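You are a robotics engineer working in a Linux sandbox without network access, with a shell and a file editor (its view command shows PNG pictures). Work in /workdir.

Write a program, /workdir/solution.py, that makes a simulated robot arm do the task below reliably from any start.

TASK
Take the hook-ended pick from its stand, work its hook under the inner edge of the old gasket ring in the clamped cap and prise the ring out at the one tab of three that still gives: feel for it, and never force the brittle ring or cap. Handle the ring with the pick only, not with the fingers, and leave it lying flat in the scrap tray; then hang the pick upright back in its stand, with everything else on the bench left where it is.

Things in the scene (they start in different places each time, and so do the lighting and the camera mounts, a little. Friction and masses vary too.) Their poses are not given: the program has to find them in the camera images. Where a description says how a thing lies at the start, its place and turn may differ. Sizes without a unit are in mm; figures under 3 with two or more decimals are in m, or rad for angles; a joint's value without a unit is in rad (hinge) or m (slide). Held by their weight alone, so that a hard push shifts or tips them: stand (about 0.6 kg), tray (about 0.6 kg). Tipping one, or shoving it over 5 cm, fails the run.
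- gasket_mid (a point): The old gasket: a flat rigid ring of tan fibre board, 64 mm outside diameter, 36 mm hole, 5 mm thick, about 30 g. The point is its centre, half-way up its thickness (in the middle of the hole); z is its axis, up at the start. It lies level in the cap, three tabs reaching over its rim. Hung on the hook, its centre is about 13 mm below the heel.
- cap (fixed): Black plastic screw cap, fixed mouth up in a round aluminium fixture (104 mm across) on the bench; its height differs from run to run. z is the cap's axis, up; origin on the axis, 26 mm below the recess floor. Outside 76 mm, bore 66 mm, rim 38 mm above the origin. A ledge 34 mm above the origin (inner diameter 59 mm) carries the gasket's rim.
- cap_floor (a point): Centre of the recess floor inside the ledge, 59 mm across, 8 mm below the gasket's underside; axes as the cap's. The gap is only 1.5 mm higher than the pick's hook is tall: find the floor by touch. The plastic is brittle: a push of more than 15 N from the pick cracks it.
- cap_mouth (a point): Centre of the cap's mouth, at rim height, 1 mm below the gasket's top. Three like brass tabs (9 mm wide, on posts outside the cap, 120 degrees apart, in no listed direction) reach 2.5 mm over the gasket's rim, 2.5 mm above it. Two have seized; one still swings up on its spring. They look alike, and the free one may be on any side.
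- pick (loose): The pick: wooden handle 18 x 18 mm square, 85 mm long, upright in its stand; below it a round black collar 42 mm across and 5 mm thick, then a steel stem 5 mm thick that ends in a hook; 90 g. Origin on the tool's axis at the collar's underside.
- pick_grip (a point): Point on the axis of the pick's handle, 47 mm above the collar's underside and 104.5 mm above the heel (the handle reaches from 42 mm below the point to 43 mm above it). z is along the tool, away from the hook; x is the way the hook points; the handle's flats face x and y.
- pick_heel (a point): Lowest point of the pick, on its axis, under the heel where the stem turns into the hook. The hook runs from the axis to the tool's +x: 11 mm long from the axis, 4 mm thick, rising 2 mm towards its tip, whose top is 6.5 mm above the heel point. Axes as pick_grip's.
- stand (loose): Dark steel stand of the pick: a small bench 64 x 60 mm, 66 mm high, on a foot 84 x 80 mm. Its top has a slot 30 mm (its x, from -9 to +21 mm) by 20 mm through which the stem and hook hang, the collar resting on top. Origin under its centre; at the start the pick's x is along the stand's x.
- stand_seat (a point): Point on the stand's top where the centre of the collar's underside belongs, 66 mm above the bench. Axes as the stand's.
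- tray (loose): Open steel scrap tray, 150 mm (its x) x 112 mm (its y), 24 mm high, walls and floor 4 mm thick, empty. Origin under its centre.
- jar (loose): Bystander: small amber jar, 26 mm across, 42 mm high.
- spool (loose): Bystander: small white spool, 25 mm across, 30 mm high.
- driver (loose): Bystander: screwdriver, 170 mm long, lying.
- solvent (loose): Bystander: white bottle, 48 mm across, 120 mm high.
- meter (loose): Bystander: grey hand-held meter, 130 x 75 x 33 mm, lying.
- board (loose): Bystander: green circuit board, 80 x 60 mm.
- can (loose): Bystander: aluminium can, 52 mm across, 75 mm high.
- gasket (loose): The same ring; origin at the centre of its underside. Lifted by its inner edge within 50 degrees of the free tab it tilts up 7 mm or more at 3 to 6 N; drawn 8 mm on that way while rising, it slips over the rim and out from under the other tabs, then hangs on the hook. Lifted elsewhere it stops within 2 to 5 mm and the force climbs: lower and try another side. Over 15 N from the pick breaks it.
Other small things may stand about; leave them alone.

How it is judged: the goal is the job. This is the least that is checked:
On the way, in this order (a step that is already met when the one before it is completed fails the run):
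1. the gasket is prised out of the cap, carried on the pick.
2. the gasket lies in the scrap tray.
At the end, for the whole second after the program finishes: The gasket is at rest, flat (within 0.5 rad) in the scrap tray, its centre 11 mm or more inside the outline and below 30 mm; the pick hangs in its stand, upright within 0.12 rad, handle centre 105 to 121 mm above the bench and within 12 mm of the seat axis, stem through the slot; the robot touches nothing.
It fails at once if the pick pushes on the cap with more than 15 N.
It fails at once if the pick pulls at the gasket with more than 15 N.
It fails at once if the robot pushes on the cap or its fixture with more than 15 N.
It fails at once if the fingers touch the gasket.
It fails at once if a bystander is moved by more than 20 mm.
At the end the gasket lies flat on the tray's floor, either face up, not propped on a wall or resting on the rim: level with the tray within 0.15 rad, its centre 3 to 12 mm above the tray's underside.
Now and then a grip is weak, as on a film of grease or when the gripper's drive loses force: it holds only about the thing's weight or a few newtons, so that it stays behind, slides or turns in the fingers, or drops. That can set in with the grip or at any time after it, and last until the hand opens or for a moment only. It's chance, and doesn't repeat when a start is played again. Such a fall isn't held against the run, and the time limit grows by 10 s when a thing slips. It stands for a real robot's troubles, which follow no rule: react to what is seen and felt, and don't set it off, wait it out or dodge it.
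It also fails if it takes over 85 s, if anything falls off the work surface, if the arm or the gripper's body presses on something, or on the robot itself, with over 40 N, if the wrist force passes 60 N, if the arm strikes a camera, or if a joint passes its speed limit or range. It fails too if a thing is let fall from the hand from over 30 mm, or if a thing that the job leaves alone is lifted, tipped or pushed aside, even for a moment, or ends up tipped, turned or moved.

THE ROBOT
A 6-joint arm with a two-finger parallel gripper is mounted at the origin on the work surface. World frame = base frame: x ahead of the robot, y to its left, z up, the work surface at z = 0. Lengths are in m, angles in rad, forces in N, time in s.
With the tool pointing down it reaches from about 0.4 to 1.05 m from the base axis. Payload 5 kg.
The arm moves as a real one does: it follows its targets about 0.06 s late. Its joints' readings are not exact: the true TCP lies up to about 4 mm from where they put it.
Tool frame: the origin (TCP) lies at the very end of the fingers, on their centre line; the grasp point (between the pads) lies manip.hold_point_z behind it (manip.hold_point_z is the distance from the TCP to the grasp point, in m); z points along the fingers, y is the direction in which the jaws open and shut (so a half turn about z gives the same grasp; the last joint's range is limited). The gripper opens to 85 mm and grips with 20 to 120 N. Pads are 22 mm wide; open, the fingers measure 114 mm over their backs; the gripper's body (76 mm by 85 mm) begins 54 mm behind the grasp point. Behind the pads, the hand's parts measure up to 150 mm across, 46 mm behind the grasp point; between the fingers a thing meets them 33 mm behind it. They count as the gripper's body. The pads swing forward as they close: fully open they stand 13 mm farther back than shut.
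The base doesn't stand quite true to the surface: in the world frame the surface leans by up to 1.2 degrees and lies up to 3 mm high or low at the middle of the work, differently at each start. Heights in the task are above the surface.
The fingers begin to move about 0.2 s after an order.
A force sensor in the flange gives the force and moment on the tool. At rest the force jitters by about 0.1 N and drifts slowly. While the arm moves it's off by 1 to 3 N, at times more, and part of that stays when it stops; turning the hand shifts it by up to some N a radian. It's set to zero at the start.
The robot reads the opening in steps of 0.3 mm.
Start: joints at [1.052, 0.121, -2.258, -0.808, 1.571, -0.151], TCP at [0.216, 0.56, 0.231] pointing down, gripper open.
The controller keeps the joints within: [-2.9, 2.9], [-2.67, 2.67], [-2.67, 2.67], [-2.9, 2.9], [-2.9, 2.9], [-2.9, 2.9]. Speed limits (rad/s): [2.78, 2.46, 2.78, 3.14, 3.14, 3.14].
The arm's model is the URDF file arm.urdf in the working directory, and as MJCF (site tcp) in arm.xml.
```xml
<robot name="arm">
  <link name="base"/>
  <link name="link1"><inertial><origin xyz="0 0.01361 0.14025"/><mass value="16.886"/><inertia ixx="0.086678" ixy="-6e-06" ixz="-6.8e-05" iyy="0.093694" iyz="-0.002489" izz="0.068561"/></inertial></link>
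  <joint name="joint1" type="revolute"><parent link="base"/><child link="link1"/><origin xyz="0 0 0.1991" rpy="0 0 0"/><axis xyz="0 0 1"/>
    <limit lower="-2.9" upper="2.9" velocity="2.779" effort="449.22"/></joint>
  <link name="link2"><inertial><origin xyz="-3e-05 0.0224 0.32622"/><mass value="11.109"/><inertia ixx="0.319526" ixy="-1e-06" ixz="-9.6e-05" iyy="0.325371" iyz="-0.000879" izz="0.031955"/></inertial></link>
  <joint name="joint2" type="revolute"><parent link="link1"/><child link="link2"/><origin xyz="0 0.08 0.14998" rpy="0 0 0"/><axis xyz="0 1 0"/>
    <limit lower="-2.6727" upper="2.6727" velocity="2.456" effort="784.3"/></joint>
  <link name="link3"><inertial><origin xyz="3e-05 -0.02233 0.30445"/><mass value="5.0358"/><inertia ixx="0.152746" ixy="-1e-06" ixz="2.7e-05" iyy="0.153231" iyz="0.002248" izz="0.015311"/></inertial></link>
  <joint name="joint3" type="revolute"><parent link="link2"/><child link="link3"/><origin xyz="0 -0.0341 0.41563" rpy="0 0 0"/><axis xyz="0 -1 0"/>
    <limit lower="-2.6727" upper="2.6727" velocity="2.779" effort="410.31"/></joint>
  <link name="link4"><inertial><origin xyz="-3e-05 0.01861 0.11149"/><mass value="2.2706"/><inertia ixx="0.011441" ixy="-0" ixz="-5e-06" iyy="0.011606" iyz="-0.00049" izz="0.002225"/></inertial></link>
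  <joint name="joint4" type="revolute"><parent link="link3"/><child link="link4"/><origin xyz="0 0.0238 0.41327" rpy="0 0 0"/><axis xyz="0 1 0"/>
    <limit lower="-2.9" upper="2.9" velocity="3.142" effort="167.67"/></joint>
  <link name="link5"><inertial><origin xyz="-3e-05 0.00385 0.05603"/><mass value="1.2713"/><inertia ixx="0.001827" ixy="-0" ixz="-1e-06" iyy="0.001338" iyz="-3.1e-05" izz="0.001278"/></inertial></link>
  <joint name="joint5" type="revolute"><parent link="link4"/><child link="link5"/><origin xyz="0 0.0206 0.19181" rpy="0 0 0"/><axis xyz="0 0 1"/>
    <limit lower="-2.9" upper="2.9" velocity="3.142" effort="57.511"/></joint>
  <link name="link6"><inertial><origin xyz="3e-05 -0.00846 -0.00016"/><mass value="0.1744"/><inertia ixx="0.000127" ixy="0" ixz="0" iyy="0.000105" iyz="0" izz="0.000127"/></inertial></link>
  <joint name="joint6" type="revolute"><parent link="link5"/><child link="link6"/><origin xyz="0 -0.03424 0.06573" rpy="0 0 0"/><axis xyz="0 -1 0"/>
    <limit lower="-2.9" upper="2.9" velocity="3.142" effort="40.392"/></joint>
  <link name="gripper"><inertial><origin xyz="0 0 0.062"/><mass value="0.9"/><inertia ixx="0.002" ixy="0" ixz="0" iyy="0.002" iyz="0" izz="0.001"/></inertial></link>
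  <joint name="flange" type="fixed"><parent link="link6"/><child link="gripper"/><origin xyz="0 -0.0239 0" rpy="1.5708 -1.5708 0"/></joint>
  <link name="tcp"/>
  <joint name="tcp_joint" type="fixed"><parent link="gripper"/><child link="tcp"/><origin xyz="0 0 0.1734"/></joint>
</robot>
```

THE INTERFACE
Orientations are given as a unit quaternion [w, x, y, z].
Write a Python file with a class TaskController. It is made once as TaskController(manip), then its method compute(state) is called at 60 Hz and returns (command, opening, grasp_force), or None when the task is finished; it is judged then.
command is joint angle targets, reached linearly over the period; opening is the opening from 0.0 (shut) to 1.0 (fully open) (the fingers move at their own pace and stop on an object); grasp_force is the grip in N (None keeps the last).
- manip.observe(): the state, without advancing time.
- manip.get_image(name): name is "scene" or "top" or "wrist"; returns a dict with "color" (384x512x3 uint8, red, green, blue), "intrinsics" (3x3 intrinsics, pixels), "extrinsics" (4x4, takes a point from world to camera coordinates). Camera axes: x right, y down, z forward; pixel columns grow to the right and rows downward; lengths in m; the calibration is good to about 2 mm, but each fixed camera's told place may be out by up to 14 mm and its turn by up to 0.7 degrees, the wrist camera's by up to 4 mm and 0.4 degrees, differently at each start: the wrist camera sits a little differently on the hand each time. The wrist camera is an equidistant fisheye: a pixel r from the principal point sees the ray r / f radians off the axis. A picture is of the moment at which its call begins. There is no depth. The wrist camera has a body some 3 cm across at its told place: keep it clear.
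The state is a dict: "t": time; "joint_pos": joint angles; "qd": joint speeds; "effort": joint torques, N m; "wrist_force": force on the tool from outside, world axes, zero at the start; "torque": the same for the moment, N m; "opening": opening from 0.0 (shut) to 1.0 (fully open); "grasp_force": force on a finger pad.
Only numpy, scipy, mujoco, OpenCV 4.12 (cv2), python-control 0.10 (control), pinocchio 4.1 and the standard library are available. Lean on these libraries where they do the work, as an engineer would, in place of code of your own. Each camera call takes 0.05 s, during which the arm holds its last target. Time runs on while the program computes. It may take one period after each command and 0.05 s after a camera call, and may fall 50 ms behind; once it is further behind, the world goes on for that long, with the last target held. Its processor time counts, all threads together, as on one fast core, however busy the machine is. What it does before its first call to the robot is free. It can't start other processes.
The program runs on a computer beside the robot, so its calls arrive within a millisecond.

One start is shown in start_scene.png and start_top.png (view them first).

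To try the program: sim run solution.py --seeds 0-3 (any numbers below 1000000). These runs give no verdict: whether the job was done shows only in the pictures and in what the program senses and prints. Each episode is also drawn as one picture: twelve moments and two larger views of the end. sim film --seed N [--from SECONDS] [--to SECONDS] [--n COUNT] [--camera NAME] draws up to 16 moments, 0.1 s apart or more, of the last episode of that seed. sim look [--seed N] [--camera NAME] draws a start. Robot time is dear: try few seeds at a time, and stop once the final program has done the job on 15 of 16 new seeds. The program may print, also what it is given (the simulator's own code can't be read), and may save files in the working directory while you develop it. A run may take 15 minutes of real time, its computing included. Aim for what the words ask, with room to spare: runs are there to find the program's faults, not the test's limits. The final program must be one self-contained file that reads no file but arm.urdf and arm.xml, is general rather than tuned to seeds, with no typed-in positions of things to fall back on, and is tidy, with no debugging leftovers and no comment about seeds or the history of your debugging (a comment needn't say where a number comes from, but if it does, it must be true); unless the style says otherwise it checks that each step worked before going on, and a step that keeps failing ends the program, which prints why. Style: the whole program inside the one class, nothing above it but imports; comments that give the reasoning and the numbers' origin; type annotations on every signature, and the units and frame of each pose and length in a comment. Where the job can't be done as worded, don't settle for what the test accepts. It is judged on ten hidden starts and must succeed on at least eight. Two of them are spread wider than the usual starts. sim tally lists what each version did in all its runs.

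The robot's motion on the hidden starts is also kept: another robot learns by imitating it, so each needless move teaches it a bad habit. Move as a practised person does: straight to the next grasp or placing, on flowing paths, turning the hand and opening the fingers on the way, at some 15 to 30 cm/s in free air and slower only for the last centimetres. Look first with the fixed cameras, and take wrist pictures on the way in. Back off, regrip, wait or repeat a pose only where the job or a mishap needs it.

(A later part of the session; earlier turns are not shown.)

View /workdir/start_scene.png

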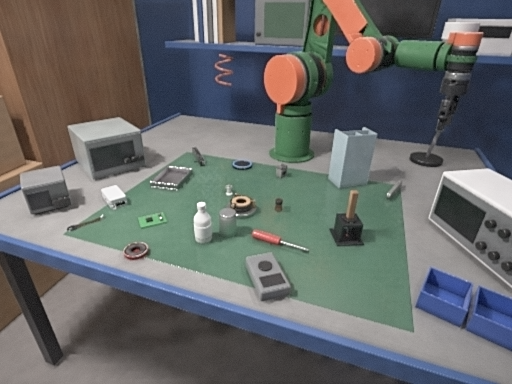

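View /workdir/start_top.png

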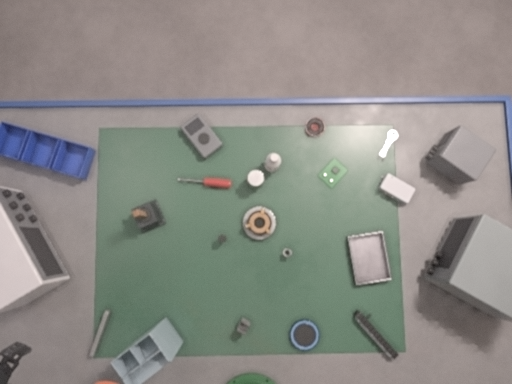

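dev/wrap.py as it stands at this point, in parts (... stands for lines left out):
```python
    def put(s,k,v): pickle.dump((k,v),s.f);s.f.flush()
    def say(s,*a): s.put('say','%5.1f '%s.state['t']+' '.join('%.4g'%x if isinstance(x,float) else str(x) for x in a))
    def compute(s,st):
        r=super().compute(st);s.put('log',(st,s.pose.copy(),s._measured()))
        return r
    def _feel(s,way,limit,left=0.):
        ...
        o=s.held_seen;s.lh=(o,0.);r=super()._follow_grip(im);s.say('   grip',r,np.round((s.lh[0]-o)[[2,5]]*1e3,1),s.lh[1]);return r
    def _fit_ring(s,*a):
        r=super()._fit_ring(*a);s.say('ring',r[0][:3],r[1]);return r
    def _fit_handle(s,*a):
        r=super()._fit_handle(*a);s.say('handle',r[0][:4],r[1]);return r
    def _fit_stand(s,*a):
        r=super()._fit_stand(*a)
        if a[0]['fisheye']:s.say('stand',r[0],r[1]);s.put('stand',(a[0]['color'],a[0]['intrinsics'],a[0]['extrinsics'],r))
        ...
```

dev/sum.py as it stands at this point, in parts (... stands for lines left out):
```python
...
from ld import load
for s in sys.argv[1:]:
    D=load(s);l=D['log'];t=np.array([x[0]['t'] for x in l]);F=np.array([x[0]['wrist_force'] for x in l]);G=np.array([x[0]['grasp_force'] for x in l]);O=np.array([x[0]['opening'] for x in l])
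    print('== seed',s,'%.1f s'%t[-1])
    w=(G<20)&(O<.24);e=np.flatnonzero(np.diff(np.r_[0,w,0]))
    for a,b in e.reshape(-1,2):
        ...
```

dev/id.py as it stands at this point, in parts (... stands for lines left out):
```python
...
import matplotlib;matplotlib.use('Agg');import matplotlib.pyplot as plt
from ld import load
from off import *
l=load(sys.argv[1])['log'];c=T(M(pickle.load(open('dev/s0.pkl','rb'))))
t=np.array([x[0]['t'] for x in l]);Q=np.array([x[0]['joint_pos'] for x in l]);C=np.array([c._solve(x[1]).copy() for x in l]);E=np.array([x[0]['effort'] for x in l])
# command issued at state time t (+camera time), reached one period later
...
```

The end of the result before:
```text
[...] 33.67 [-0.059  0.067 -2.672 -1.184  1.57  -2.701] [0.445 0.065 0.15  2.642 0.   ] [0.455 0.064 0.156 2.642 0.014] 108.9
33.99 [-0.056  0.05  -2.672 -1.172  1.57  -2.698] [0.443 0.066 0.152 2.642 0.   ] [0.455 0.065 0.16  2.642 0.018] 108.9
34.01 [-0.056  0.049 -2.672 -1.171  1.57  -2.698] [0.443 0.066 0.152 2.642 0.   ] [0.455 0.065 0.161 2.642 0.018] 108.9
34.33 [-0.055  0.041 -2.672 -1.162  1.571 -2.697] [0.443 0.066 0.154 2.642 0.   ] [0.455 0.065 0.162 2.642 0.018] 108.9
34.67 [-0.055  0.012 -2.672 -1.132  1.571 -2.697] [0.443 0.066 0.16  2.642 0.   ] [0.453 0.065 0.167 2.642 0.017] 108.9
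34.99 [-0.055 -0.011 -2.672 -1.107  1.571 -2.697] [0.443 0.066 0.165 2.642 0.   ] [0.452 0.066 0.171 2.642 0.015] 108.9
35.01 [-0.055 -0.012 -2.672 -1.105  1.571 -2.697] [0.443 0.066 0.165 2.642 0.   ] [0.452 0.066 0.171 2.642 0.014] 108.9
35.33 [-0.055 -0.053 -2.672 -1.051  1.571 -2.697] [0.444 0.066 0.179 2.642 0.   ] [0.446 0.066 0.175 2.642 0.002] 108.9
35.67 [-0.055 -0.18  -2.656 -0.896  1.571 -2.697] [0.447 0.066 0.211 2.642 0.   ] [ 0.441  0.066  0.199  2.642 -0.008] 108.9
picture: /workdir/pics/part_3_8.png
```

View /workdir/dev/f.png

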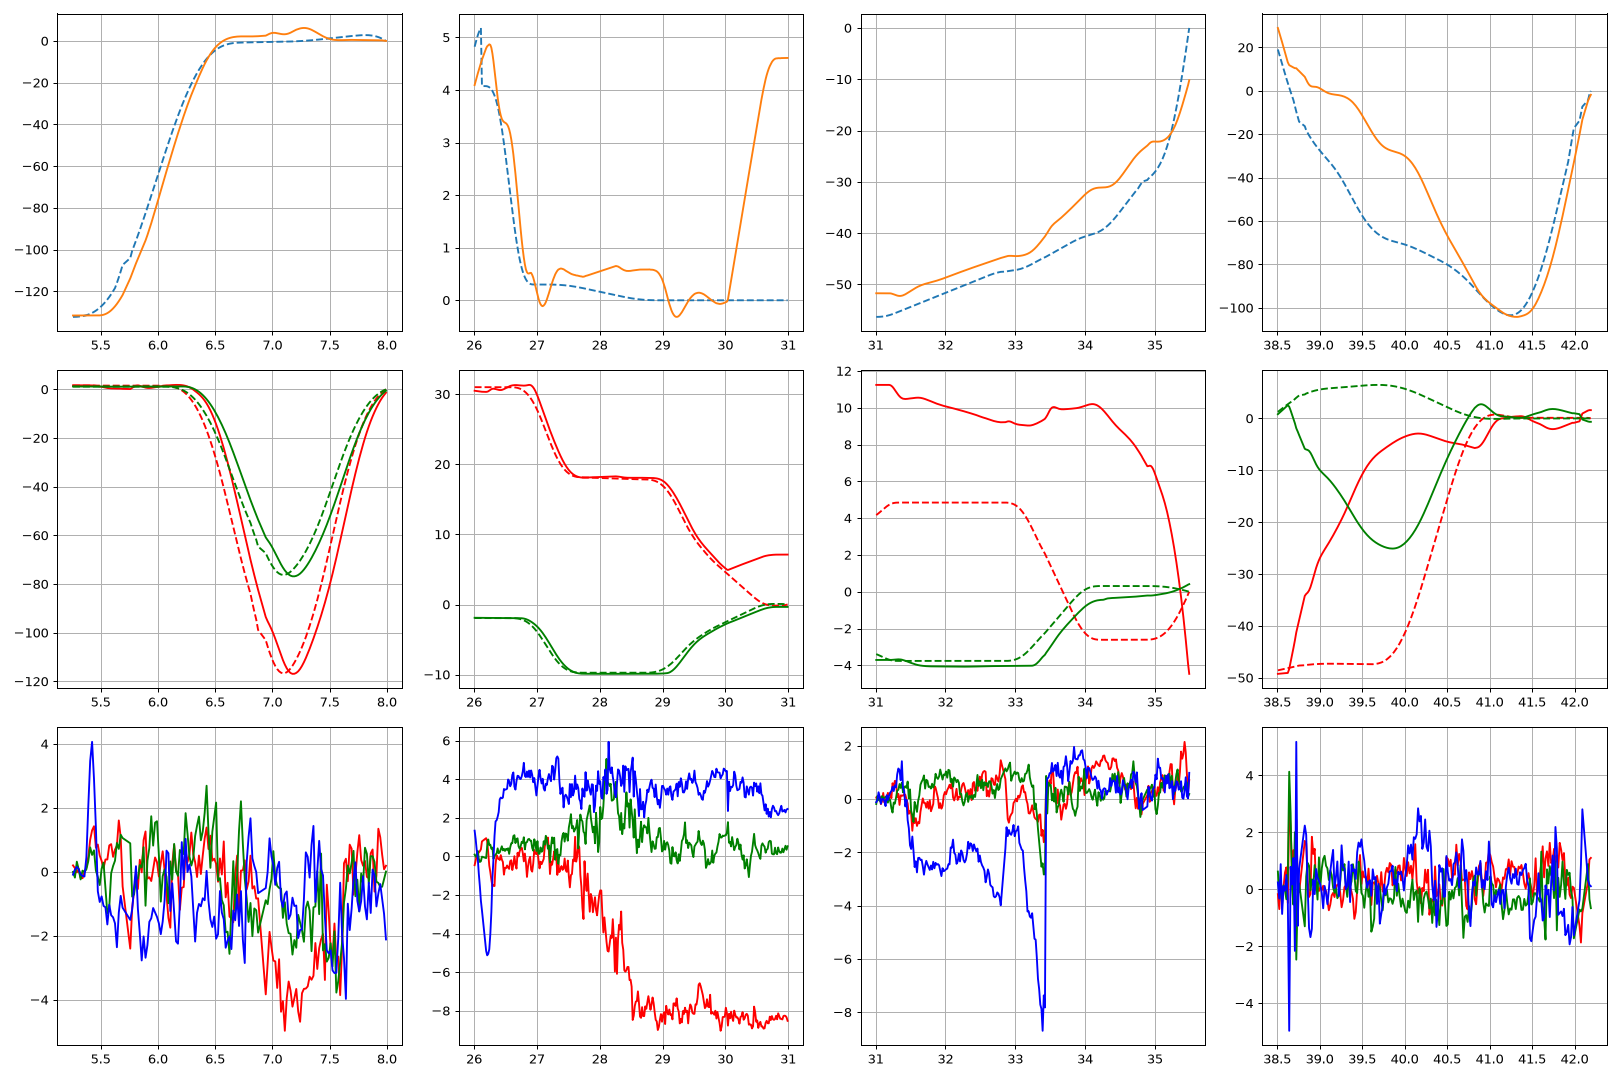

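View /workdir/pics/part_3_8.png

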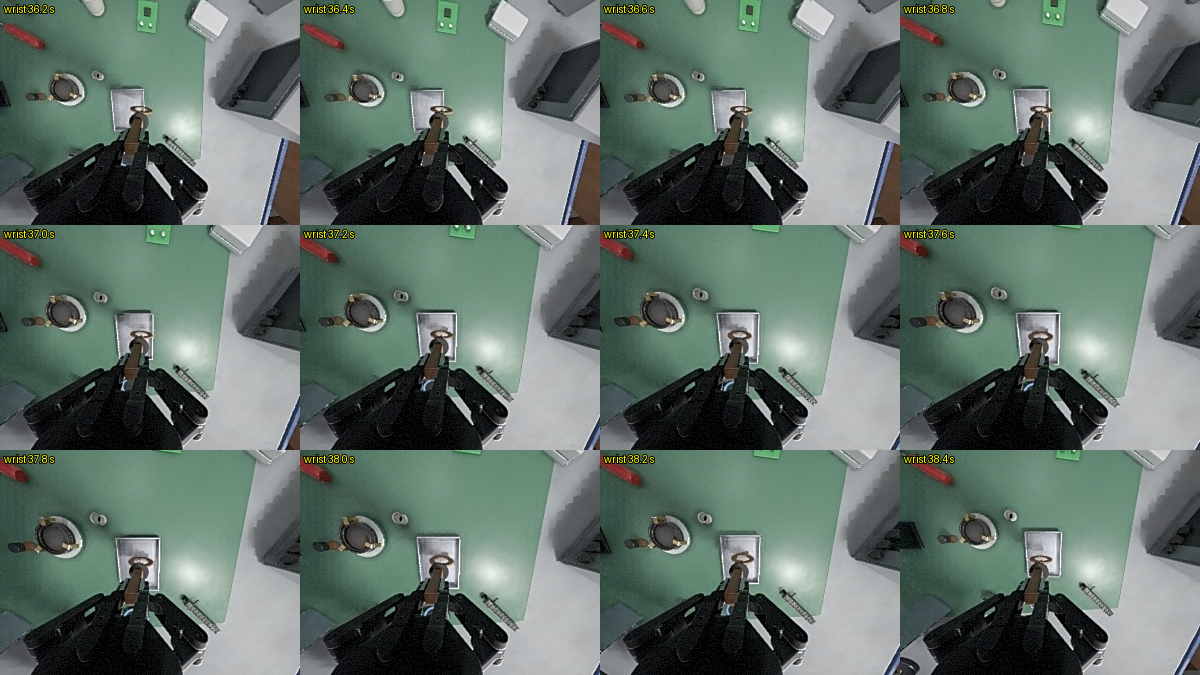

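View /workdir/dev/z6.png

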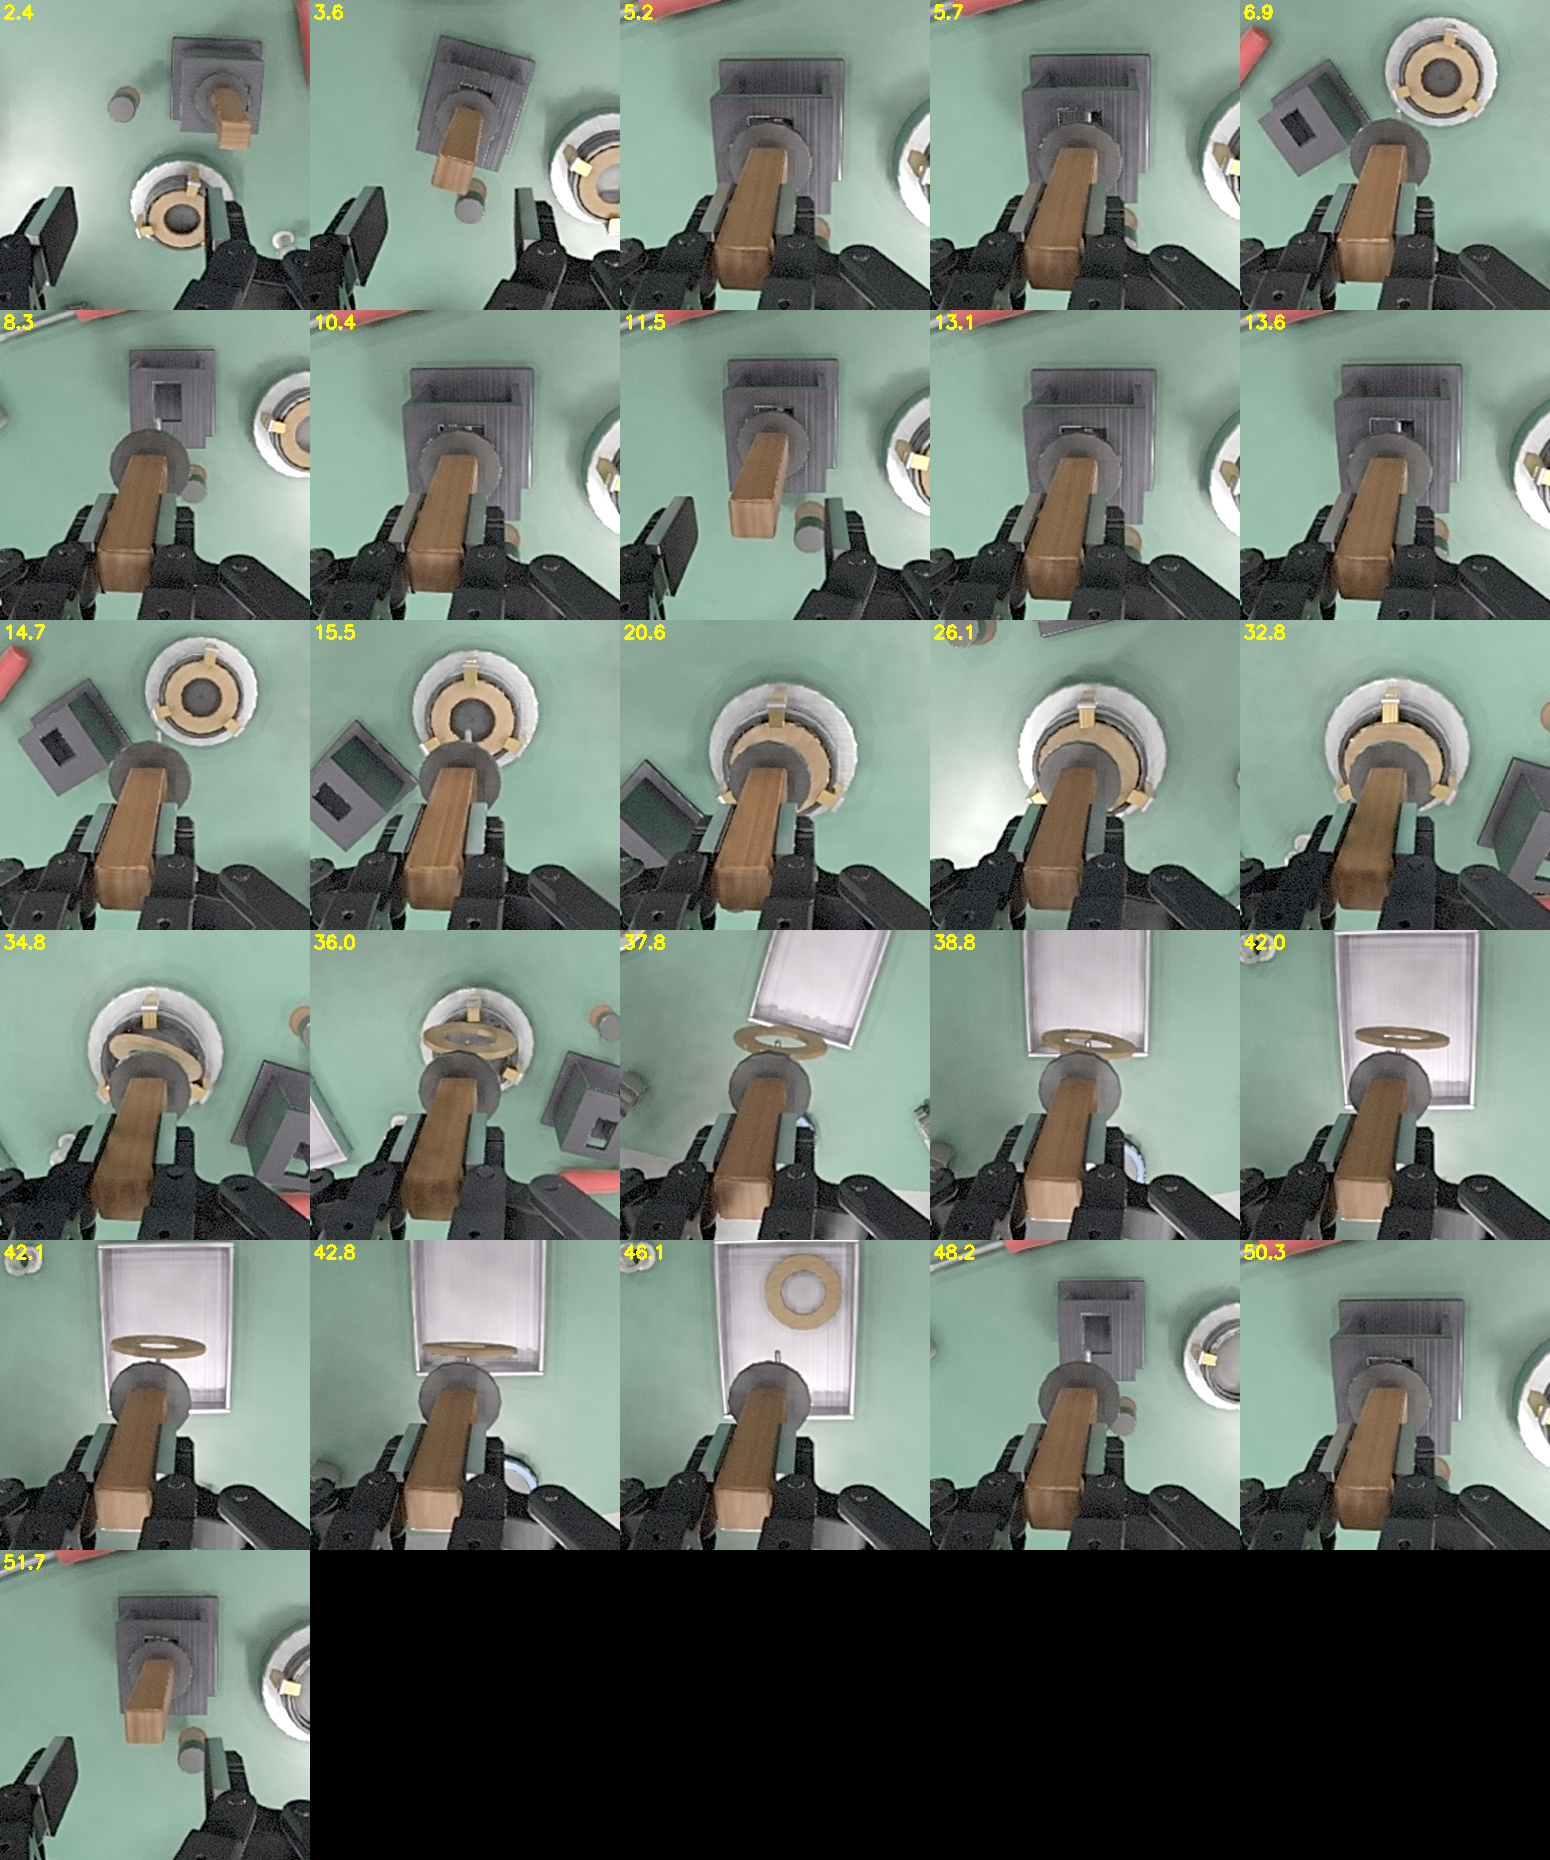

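```bash
cd /workdir; python - <<'E'
import sys;sys.path.insert(0,'dev')
from ed import ed
s=open('solution.py').read()
def between(a,b): return s[s.index(a):s.index(b)]
ed((between('    def _frame(','    def _goal('),'''    def _hand(self, joints: np.ndarray) -> tuple[np.ndarray, np.ndarray]:
        """Origin and axes of the hand frame at these joint angles, world frame."""
        self.data.qpos[:] = joints
        mujoco.mj_kinematics(self.model, self.data)
        return self.data.site_xpos[0].copy(), self.data.site_xmat[0].reshape(3, 3) * [1, -1, -1]

    def _lean(self, pose: np.ndarray) -> np.ndarray:
        """The rotation vector, world axes, by which a hand pose has to lean to come within reach.

        Near the bench the elbow folds to its stop at 0.46 m from the base axis. Leaning the hand outwards
        about the pick's heel gains 6 mm a degree. The lengths are from arm.urdf.
        """
        heel = self._place(np.r_[pose[:4], 0, pose[4]], self.HEEL)
        base, drop = self._base(heel), 0.2315 - self.HEEL[2]
        # The fourth joint as seen from the second, in the arm's plane; at the elbow's stop they are 0.194 m apart.
        span = np.array([heel @ self._along(base)[:3] - 0.2575, heel[2] + drop - 0.3491])
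        length = np.linalg.norm(span)
        angle = (0.206 - length) * length / (span @ [drop, 0.2575]) - pose[4] * np.cos(pose[3] - base)
        return 0.005 * np.logaddexp(0, angle / 0.005) * self._along(base + np.pi / 2)[:3]  # sets in smoothly

    def _solve(self, pose: np.ndarray) -> np.ndarray:
        """Joint targets for a hand pose: Newton steps from the last ones, which are always near."""
        upright = Rotation.from_euler("yz", [pose[4], pose[3]])
        turn = Rotation.from_rotvec(self._lean(pose)) * upright
        target = pose[:3] + upright.apply(self.HEEL) - turn.apply(self.HEEL)
        jacobian = np.zeros((6, 6))
        for _ in range(2):
            place, axes = self._hand(self.joints)
            mujoco.mj_comPos(self.model, self.data)
            mujoco.mj_jacSite(self.model, self.data, jacobian[:3], jacobian[3:], 0)
            error = np.r_[target - place, (turn * Rotation.from_matrix(axes.T)).as_rotvec()]
            self.joints = self.joints + np.linalg.solve(jacobian, error)
        return self.joints

'''),
(between('''    @staticmethod
    def _reachable''','    def _frame('),'''    @staticmethod
    def _base(place: np.ndarray) -> float:
        """The first joint's angle with the hand over a world point: the arm's plane passes 90 mm beside its axis."""
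        return np.arctan2(place[1], place[0]) - np.arcsin(0.09 / np.hypot(place[0], place[1]))

    def _reachable(self, yaw: float, place: np.ndarray) -> float:
        """The turn of `yaw` that the last joint allows over a world point, or the nearest that it does."""
        base = self._base(place)  # with the hand down, yaw = joint 1 - joint 6
        return base + np.clip((yaw - base + np.pi) % (2 * np.pi) - np.pi, -2.75, 2.75)

'''),
(between('    def _heel_offset(','    # ---------------------------------------------------------------- motion'),'''    def _heel(self, joints: np.ndarray | None = None) -> np.ndarray:
        """Where the heel is now, or would be at the given joint angles; world frame."""
        place, axes = self._hand(self.state["joint_pos"] if joints is None else joints)
        return place + axes @ self._place(self.held, [0, 0, -self.GRIP - self.STEM])

    def _over(self, place: np.ndarray, height: float, heading: float, ahead: float = 0.0) -> np.ndarray:
        """The hand pose that holds the pick upright, its heel `height` above a world point and `ahead` of it."""
        yaw, pitch = self._reachable(heading - self.hook, place), -self.held[5]
        heel = place[:3] + ahead * self._along(yaw + self.hook)[:3] + [0, 0, height]
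        offset = Rotation.from_euler("yz", [pitch, yaw]).apply(self._place(self.held, [0, 0, -self.GRIP - self.STEM]))
        return np.r_[heel - offset, yaw, pitch]

'''),
('''        self.pose = self._measured()  # commanded hand pose
''','''        self.pose = np.r_[self._hand(self.joints)[0], self.joints[0] - self.joints[5], 0]  # commanded hand pose
'''),
('''    # Whatever is carried''','''    HEEL = np.array([0.0, 0.0, -0.107])  # where that puts the heel, hand frame
    # Whatever is carried'''),
('self.pose = self.pose + way * ((self._measured() - self.pose) @ way - 0.0005)','self.pose = self.pose + way * ((self._heel() - self._heel(self.joints)) @ way[:3] - 0.0005)'),
('''        place, axes = self._frame(self.state["joint_pos"])
        self.hand_to_camera = image["extrinsics"] @ np.block([[axes * [1, -1, -1], place''','''        place, axes = self._hand(self.state["joint_pos"])
        self.hand_to_camera = image["extrinsics"] @ np.block([[axes, place'''),
(between('    def _job(','    def _prise('),'''    def _job(self) -> Steps:
        yield from self._survey()
        try:
            yield from self._fetch_gasket()
            yield from self._scrap_gasket()
        except self.Abort:
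            if self.held is not None:
                yield from self._hang_pick()
                yield from self._withdraw()
            raise
        yield from self._hang_pick()
        yield from self._withdraw()

    def _fetch_gasket(self) -> Steps:
        """Ends with the gasket on the hook. A grip that slips is renewed, with the pick back in its stand."""
        yield from self._approach_stand()
        for _ in range(4):
            try:
                yield from self._take_pick()
                yield from self._prise()
                return
            except self.Slip as slip:
                print(f"{self.state['t']:.1f} s: {slip}; taking a new grip.")
                if self.held is not None:
                    yield from self._hang_pick()
                yield from self._until(lambda: self.state["opening"] > 0.55, 1.0)
                self._see_handle((yield from self._picture()))
        raise self.Abort("the pick keeps slipping")

    def _grasp_pose(self, above: float) -> np.ndarray:
        """The hand pose, camera over the stand's open side, with the grasp point `above` its place on the handle."""
        pose = np.r_[self.handle, self._reachable(self.stand[3], self.stand), 0]
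        pose += (above - self.manip.hold_point_z) * self.UP
        # A lean about the heel would carry the pads off the handle; across them, the closing jaws see to it.
        along = self._along(pose[3])
        return pose - along * (np.cross(self._lean(pose), [0, 0, self.GRIP + self.STEM]) @ along[:3])

    def _approach_stand(self) -> Steps:
        """Comes down towards the handle, correcting the aim twice by wrist pictures."""
        self.opening = 0.6  # 51 mm: 16 mm to spare on either side of the handle
        self._travel(self._grasp_pose(0.115), 0.29)  # the fingertips pass 70 mm above the handle
        yield from self._until(lambda: self._left() < 0.045)
        self._see_stand((yield from self._picture()), True)
        self._go(self._grasp_pose(0.06), 0.15)
        yield from self._until(lambda: self._left() < 0.03)
        image = yield from self._picture()
        self._see_stand(image, False)
        self._see_handle(image)

    def _take_pick(self) -> Steps:
        """Grasps the handle from above and draws the pick out of its slot."""
        self._go(self._grasp_pose(0.0), 0.13)
        yield from self._until(lambda: self._left() < 0.003)
        self.opening = 0.0  # the fingers start 0.2 s later, when the hand has arrived
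        yield from self._until(lambda: self.state["opening"] < 0.24, 1.5)
        yield from self._wait(0.1)
        if not self._gripping():
            self.opening = 0.6
            raise self.Slip("the fingers did not close on the handle")
        # The jaws have centred and squared the handle across them; along them it stands as it was seen.
        place, axes = self._hand(self.state["joint_pos"])
        self.held = np.r_[(self.handle - place) @ axes * [1, 0, 1], 0, 0, np.arcsin(axes[2, 0])]
        self.held_seen = self._fit_held((yield from self._picture()), self.held)[0]
        self.faltered = False
        if self.seat is None:
            self.seat = np.r_[self._heel(), self.pose[3]]
        if self._limp():
            raise self.Slip("the grip is limp")

        self._go(self._goal() + (self.CLEAR - self.seat[2]) * self.UP, 0.17)
        # 62 mm take the hook out of the slot. The grip is checked well before that, while the handle would
        # still be between the pads had the pick stayed behind.
        yield from self._until(lambda: self._heel()[2] > self.seat[2] + 0.005 or self._limp())
        self._check_grip((yield from self._picture()), True)
        yield from self._until(lambda: self._heel()[2] > self.seat[2] + 0.062)

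'''),
('''        self.headings: list''','''        self.handle = np.zeros(3)  # where the hanging pick is to be grasped, world frame
        self.headings: list'''),
('''        self.steps = self._job()''','''        self.faltered = False  # the pads' force has dipped since the grip was last checked
        self.steps = self._job()'''),
('''        try:
            next(self.steps)''','''        self.faltered |= self._limp()
        try:
            next(self.steps)'''),
(between('    def _check_grip(','    def _heel_offset('),'''    def _check_grip(self, image: dict, free: bool = False) -> None:
        """Stops the hand and raises Slip unless the grip can be relied on for prising.

        free: the pick touches nothing yet. Then a short slide does no harm, if it is explained by a dip
        of the gripper's force that is over. A slide at full force means that the pads have lost their bite.
        """
        moved = self._follow_grip(image)
        harmless = free and self.faltered and self.held[2] > 0.005 and abs(self.held[5]) < 0.08
        self.faltered = False
        if self._limp() or moved and not harmless:
            self._halt()
            raise self.Slip("the pick has moved in the fingers" if moved else "the grip has gone limp")

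'''),
('''        for height, speed in ((0.03, 0.14), (0.004 - self.RECESS, 0.06)):
            yield from self._until(lambda: self._left() < 0.04 or height > 0)
            image = yield from self._picture()
            self._check_grip(image)
''','''        # The fast approach ends 7 mm above the floor, whose height the pictures give to about 3 mm.
        for height, speed, left in ((0.03, 0.14, 0.028), (0.007 - self.RECESS, 0.07, 0.003)):
            image = yield from self._picture()
            self._check_grip(image, True)
'''),
('self._left() < (0.022 if height > 0 else 0.003))','self._left() < left)'),
('self._goal() - 0.011 * self.UP, 0.004)','self._goal() - 0.013 * self.UP, 0.004)'),
('by about 6 N','by about 7 N'),
(between('        # Heights of the heel are counted','        lifted ='),'''
        def over(height: float, ahead: float) -> np.ndarray:
            """Height: of the hanging gasket above the floor. Ahead: along the tray, from its centre."""
            return self._over(self.tray, self.TRAY_FLOOR + self.HANG + height, self.tray[3] + flip, ahead)

        # Its foot comes down between -35 and 0 mm and it falls 64 mm forward; the end wall is at 71 mm.
'''),
('''        lifted = self.CLEAR - self.TRAY_FLOOR
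        self._travel(over(lifted, -0.05), 0.2)''','''        self._travel(over(self.CLEAR - self.TRAY_FLOOR, -0.042), 0.2)'''),
('self._go(over(height, -0.05), speed)','self._go(over(height, -0.042), speed)'),
('((0.05, 0.14, 0.025), (0.006, 0.09, 0.008))','((0.05, 0.14, 0.03), (0.006, 0.10, 0.008))'),
('''over(-0.012, 0.002), 0.06)
            yield from self._until(lambda: self._left() < 0.03)
            self._go(over(0.015 - self.HANG, -0.002), 0.05)''','''over(-0.012, 0.004), 0.06)
            yield from self._until(lambda: self._left() < 0.028)
            self._go(over(0.015 - self.HANG, 0.004), 0.05)'''),
('over(self.CLEAR - self.HANG, -0.002)','over(self.CLEAR - self.HANG, 0.004)'),
(between('''        for _ in range(3):
            self._go(over(0.003)''','    # ---------------------------------------------------------------- the pick in the hand'),'''        for _ in range(3):
            if self._heel(self.joints)[2] > self.seat[2] + 0.002:  # else it has not left its seat
                self._go(over(0.003), 0.10)
                if not (yield from self._feel(-self.UP, 8.0, 0.002)):
                    self._go(self._goal() - 0.007 * self.UP, 0.005)
                    yield from self._feel(-self.UP, 2.5)
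                self._follow_grip((yield from self._picture()))
            if self._heel()[2] < self.seat[2] + 0.008:
                break
            self._go(over(0.07), 0.08)  # the hook has landed beside the slot
            yield from self._until(lambda: not self.moves)
        else:
            self.held = None
            raise self.Abort("the pick does not go into its slot")
        self.opening, self.held = 0.6, None
        if not (yield from self._until(lambda: self.state["opening"] > 0.3, 1.5)):
            raise self.Abort("the fingers do not open")

    def _withdraw(self) -> Steps:
        """Lifts the open hand off the hanging pick, fingertips 20 mm above it, and sees that it has stayed."""
        self._go(self._grasp_pose(0.06), 0.15)
        yield from self._until(lambda: self._left() < 0.001)
        self._see_handle((yield from self._picture()))

'''),
('''rest, lets go and starts upwards."""''','''rest, and lets go."""'''),
('''        self.stand = pose

''','''        self.stand, self.handle = pose, self._place(pose, [0, 0, self.SEAT + self.GRIP])

    def _see_handle(self, image: dict) -> None:
        """Updates the place of the handle, which need not be dead over the seat."""
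        pose, quality = self._fit(image, [(self.TAN, self._handle(image, self.stand))], self.stand,
                                  [0.005, 0.005, 5e-4, 0.02, 0.003, 0.003], 16)
        if quality < 0.4:
            raise self.Abort("the pick is not seen upright in its stand")
        self.handle = self._place(pose, [0, 0, self.SEAT + self.GRIP])

'''),
(between('    def _fit_handle(','    def _fit_held('),''),
('''% (np.pi / 2) - np.pi / 4
''','''% (np.pi / 2) - np.pi / 4
        self.handle = self._place(self.stand, [0, 0, self.SEAT + self.GRIP])
'''),
)
s=open('dev/wrap.py').read()
s=s.replace("s._measured()","np.r_[s._hand(st['joint_pos'])[0],st['joint_pos'][0]-st['joint_pos'][5],0]")
s=s.replace("""    def _fit_handle(s,*a):
        r=super()._fit_handle(*a);s.say('handle',r[0][:4],r[1]);return r
""","""    def _fit(s,*a):
        r=super()._fit(*a)
        if a[4]==16:s.say('handle',r[0][:4],r[1])
        return r
""")
open('dev/wrap.py','w').write(s)
s=open('dev/sum.py').read()
s=s.replace("'%.1f s'%t[-1])","'%.1f s'%t[-1],'min q3 %.3f'%min(x[0]['joint_pos'][2] for x in l),'max|q6| %.2f'%max(abs(x[0]['joint_pos'][5]) for x in l))")
open('dev/sum.py','w').write(s)
E
python - <<'E'
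import sys;sys.path.insert(0,'dev')
from off import *
c=T(M(pickle.load(open('dev/s0.pkl','rb'))))
for z in(.11,.135,.17,.24):
  o=[]
  for r in (.52,.48,.47,.46,.45,.43,.41,.39,.36):
    p=np.array([r,0,z,2.,0])
    for u in np.linspace(0,1,50):q=c._solve(c.pose*(1-u)+p*u)
    c.pose=p;o.append((r,round(q[2],3),round(np.degrees(np.linalg.norm(c._lean(p))),1)))
  print(z,*['%g:%g/%g'%x for x in o])
E
Q=1 dev/mk.sh 6 12 13 14; python dev/sum.py 6 12 13 14
```

```text
0.11 0.52:-2.517/0 0.48:-2.619/0 0.47:-2.638/0.4 0.46:-2.639/2.1 0.45:-2.636/3.9 0.43:-2.628/7.5 0.41:-2.614/11.2 0.39:-2.597/14.9 0.36:-2.564/20.8
0.135 0.52:-2.516/0 0.48:-2.618/0 0.47:-2.638/0.3 0.46:-2.639/1.8 0.45:-2.638/3.5 0.43:-2.633/6.6 0.41:-2.627/9.7 0.39:-2.621/12.8 0.36:-2.614/17
0.17 0.52:-2.504/0 0.48:-2.604/0 0.47:-2.628/0 0.46:-2.639/0.8 0.45:-2.639/2.2 0.43:-2.638/5 0.41:-2.636/7.6 0.39:-2.636/10.2 0.36:-2.638/13.7
0.24 0.52:-2.446/0 0.48:-2.538/0 0.47:-2.56/0 0.46:-2.582/0 0.45:-2.603/0 0.43:-2.638/0.4 0.41:-2.639/2.4 0.39:-2.64/4.5 0.36:-2.64/7.5
seed 6: ran (41.48 s, 0.05 s of it while the program computed)
  peaks (forces smoothed over 0.04 s; joint_speed as a share of its limit): {'wrist_N': 9.05, 'joint_speed': 0.58}
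seed 6 drawn, picture: /workdir/pics/film_30_6.png
seed 12: ran (36.6 s, 0.07 s of it while the program computed)
  peaks (forces smoothed over 0.04 s; joint_speed as a share of its limit): {'wrist_N': 10.97, 'joint_speed': 0.57}
seed 12 drawn, picture: /workdir/pics/film_31_12.png
seed 13: ran (36.87 s)
  peaks (forces smoothed over 0.04 s; joint_speed as a share of its limit): {'wrist_N': 10.93, 'joint_speed': 0.57}
seed 13 drawn, picture: /workdir/pics/film_32_13.png
seed 14: ran (38.05 s)
  peaks (forces smoothed over 0.04 s; joint_speed as a share of its limit): {'wrist_N': 9.02, 'joint_speed': 0.57}
seed 14 drawn, picture: /workdir/pics/film_33_14.png
== seed 6 40.1 s min q3 -2.644 max|q6| 2.72
  0.0 ring [0.4632 0.0464 0.045 ] 0.669
  0.0 tray [ 0.4267 -0.1887  0.0001 -0.121 ] 0.9283
  2.4 stand [ 0.5758  0.1163 -0.0124  0.7701 -0.0011  0.0056] 0.6479
  2.4 stand [ 0.5757  0.1156 -0.0153  0.7662 -0.0006  0.0029] 0.6461
  2.4 stand [ 0.575   0.1199 -0.0061 -0.7951 -0.0064  0.0116] 0.8404
  3.6 stand [ 0.5748  0.122  -0.0052 -0.7993 -0.0073  0.016 ] 0.9126
  3.6 stand [ 0.5748  0.122  -0.0047 -0.7998 -0.007   0.0181] 0.9126
  3.6 handle [ 0.5745  0.1224 -0.005  -0.7993] 0.9242
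  6.8 ring [0.4673 0.0521 0.0413] 0.8527
  7.5 ring [0.4673 0.0522 0.041 ] 0.6983
 10.5 feel _enter_cap 2.5 True ahead -2.9 side 0.1 z -13.1 pk 2.6 PEAK 5.3
 12.3 feel _try_tab 2 True ahead 17.8 side -0.0 z -12.4 pk 2.1 PEAK 2.3
 13.7 feel _try_tab 7 True ahead 16.2 side -0.5 z -7.5 pk 7.3 PEAK 7.5
 17.9 feel _try_tab 2 True ahead 16.9 side 0.0 z -12.5 pk 2.1 PEAK 3.5
 19.2 feel _try_tab 7 True ahead 14.8 side 0.4 z -7.7 pk 8.0 PEAK 8.7
 23.6 feel _try_tab 2 True ahead 18.7 side 0.3 z -12.5 pk 3.6 PEAK 2.9
 25.6 feel _try_tab 7 False ahead 17.1 side -0.0 z -3.8 pk 4.1
 26.7 feel _draw_out 6 False ahead 24.5 side -0.1 z 2.8 pk 3.4
 27.5 feel _draw_out 5 False ahead 25.3 side -0.2 z 12.3 pk 3.8
 28.7 ring [0.4641 0.0385 0.0531] 0.2165
 28.7 on_hook True
 30.6 tray [ 0.4285 -0.1808 -0.0051 -0.1352] 0.8425
 31.4 tray [ 0.4291 -0.1802 -0.0073 -0.138 ] 0.819
 34.6 ring [ 0.4323 -0.1849  0.0022] 0.9292
 38.0 feel _hang_pick 8 False ahead -0.3 side -0.5 z 5.0 pk 2.4
 38.8 feel _hang_pick 2.5 True ahead 0.1 side -0.1 z 0.0 pk 2.4 PEAK 10.3
 40.1 handle [ 0.5757  0.1233 -0.005  -0.8131] 0.8664
== seed 12 35.2 s min q3 -2.597 max|q6| 1.31
  0.0 ring [0.4987 0.05   0.045 ] 0.6227
  0.0 tray [ 0.5922  0.2338  0.     -0.0159] 0.8593
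  3.4 stand [ 0.4827 -0.2437 -0.0049  0.0331 -0.0038 -0.0023] 0.8532
  3.4 stand [ 0.4827 -0.2436 -0.0052  0.0331 -0.0032 -0.0025] 0.8426
  3.4 stand [ 0.4789 -0.2448 -0.0151 -1.5147  0.0021  0.0012] 0.6923
  4.0 stand [ 0.4831 -0.2433 -0.0053  0.0386 -0.0014 -0.0041] 0.8865
  4.0 stand [ 0.4832 -0.2433 -0.0054  0.0382 -0.001  -0.0049] 0.8827
  4.0 handle [ 0.4826 -0.2431 -0.0056  0.0283] 0.8863
  7.8 ring [0.4955 0.0408 0.0332] 0.8462
  8.6 ring [0.4953 0.0403 0.0321] 0.6927
 11.3 feel _enter_cap 2.5 True ahead -3.0 side -0.1 z -11.8 pk 2.9 PEAK 5.0
 12.9 feel _try_tab 2 True ahead 16.4 side 0.0 z -11.2 pk 2.4 PEAK 3.1
 14.2 feel _try_tab 7 True ahead 14.7 side 0.3 z -6.3 pk 8.2 PEAK 9.2
 18.4 feel _try_tab 2 True ahead 16.7 side -0.0 z -11.2 pk 2.5 PEAK 3.6
 20.5 feel _try_tab 7 False ahead 14.8 side -0.5 z -2.9 pk 5.6
 21.7 feel _draw_out 6 False ahead 22.7 side -0.0 z 4.0 pk 4.2
 22.5 feel _draw_out 5 False ahead 24.3 side 0.4 z 13.8 pk 4.8
 23.8 ring [0.505  0.0568 0.0462] 0.1918
 23.8 on_hook True
 25.1 tray [ 0.5904  0.2259 -0.0124 -0.0163] 0.8198
 26.1 tray [ 0.5899  0.2253 -0.0126 -0.0143] 0.8487
 29.2 ring [ 0.6062  0.2283 -0.0045] 0.983
 33.1 feel _hang_pick 8 False ahead -0.4 side 0.8 z 4.9 pk 3.1
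 33.9 feel _hang_pick 2.5 True ahead -0.1 side 0.1 z 0.1 pk 1.6 PEAK 10.6
 35.2 handle [ 0.4824 -0.2428 -0.0057  0.022 ] 0.8192
== seed 13 35.5 s min q3 -2.368 max|q6| 1.63
  0.0 ring [0.5883 0.0865 0.045 ] 0.6143
  0.0 tray [ 0.5786 -0.2375  0.0001  0.0167] 0.8773
  1.9 stand [ 0.59    0.3588 -0.0052 -0.2707 -0.002   0.0062] 0.8785
  1.9 stand [ 0.5898  0.3586 -0.0071 -0.2669 -0.0012  0.0058] 0.8914
  1.9 stand [ 0.5909  0.3576 -0.0108  1.3116 -0.0067  0.004 ] 0.7005
  2.6 stand [ 0.5881  0.3592 -0.0085 -0.2745 -0.0016  0.0104] 0.9048
  2.6 stand [ 0.5881  0.3593 -0.008  -0.2749 -0.0008  0.0128] 0.9011
  2.6 handle [ 0.5876  0.3595 -0.0082 -0.2822] 0.9182
  6.3 ring [0.5751 0.0763 0.0388] 0.8585
  7.1 ring [0.5751 0.0771 0.0371] 0.8142
 10.2 feel _enter_cap 2.5 True ahead -3.0 side 0.1 z -13.7 pk 2.4 PEAK 5.4
 12.0 feel _try_tab 2 True ahead 17.9 side 0.0 z -13.0 pk 2.3 PEAK 3.6
 13.4 feel _try_tab 7 True ahead 16.4 side -0.5 z -7.9 pk 7.8 PEAK 10.7
 17.8 feel _try_tab 2 True ahead 17.8 side 0.0 z -13.1 pk 2.2 PEAK 3.1
 19.8 feel _try_tab 7 False ahead 16.1 side 0.1 z -4.5 pk 4.8
 20.9 feel _draw_out 6 False ahead 23.7 side -0.0 z 2.1 pk 4.0
 21.8 feel _draw_out 5 False ahead 25.5 side -0.3 z 12.0 pk 4.2
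 23.0 ring [0.5689 0.0858 0.0612] 0.2403
 23.0 on_hook True
 24.9 tray [ 0.5672 -0.2461 -0.0102  0.0206] 0.8288
 25.9 tray [ 0.5666 -0.2454 -0.011   0.0132] 0.8244
 29.1 ring [ 0.5773 -0.2414 -0.0032] 0.9805
 33.4 feel _hang_pick 8 False ahead -0.3 side -0.5 z 5.1 pk 2.1
 34.2 feel _hang_pick 2.5 True ahead -0.0 side -0.3 z 0.0 pk 1.4 PEAK 9.1
 35.5 handle [ 0.5873  0.3598 -0.0082 -0.2859] 0.8644
== seed 14 36.7 s min q3 -2.598 max|q6| 1.12
  0.0 ring [0.6035 0.0449 0.045 ] 0.5672
  0.0 tray [ 0.5843  0.261   0.0001 -0.074 ] 0.9379
  3.7 stand [ 0.4576 -0.3607 -0.0046  0.1324 -0.0038  0.0011] 0.7577
  3.7 stand [ 0.4576 -0.3608 -0.0051  0.1325 -0.0036  0.0007] 0.7467
  3.7 stand [ 0.4538 -0.3624 -0.0147 -1.4099  0.0009 -0.0002] 0.6032
  4.3 stand [ 0.4575 -0.3605 -0.0056  0.1364 -0.0001 -0.0025] 0.8732
  4.3 stand [ 0.4575 -0.3605 -0.0059  0.1367  0.0001 -0.004 ] 0.8762
  4.3 handle [ 0.4571 -0.3603 -0.0061  0.1243] 0.8556
  8.7 ring [0.6067 0.0337 0.0391] 0.668
  9.4 ring [0.6062 0.0332 0.0395] 0.7893
 12.1 feel _enter_cap 2.5 True ahead -2.9 side 0.1 z -12.0 pk 2.8 PEAK 4.8
 13.8 feel _try_tab 2 True ahead 16.6 side -0.1 z -11.4 pk 2.5 PEAK 3.3
 15.2 feel _try_tab 7 True ahead 14.9 side -0.3 z -6.2 pk 8.7 PEAK 7.8
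 19.3 feel _try_tab 2 True ahead 16.3 side 0.0 z -11.4 pk 2.0 PEAK 3.7
 21.4 feel _try_tab 7 False ahead 14.8 side 0.2 z -2.8 pk 5.9
 22.6 feel _draw_out 6 False ahead 22.2 side 0.0 z 3.8 pk 4.4
 23.4 feel _draw_out 5 False ahead 23.8 side -0.5 z 13.6 pk 4.2
 24.6 ring [0.6225 0.0421 0.0276] 0.2076
 24.6 on_hook True
 26.1 tray [ 0.5903  0.252  -0.0109 -0.0828] 0.7978
 27.0 tray [ 0.5899  0.2516 -0.0127 -0.0847] 0.7783
 30.2 ring [ 0.5988  0.2466 -0.0051] 0.9593
 34.6 feel _hang_pick 8 False ahead -0.2 side 0.7 z 5.0 pk 3.4
 35.4 feel _hang_pick 2.5 True ahead -0.0 side 0.1 z 0.1 pk 3.4 PEAK 10.2
 36.7 handle [ 0.4563 -0.3597 -0.0062  0.1255] 0.7246
```

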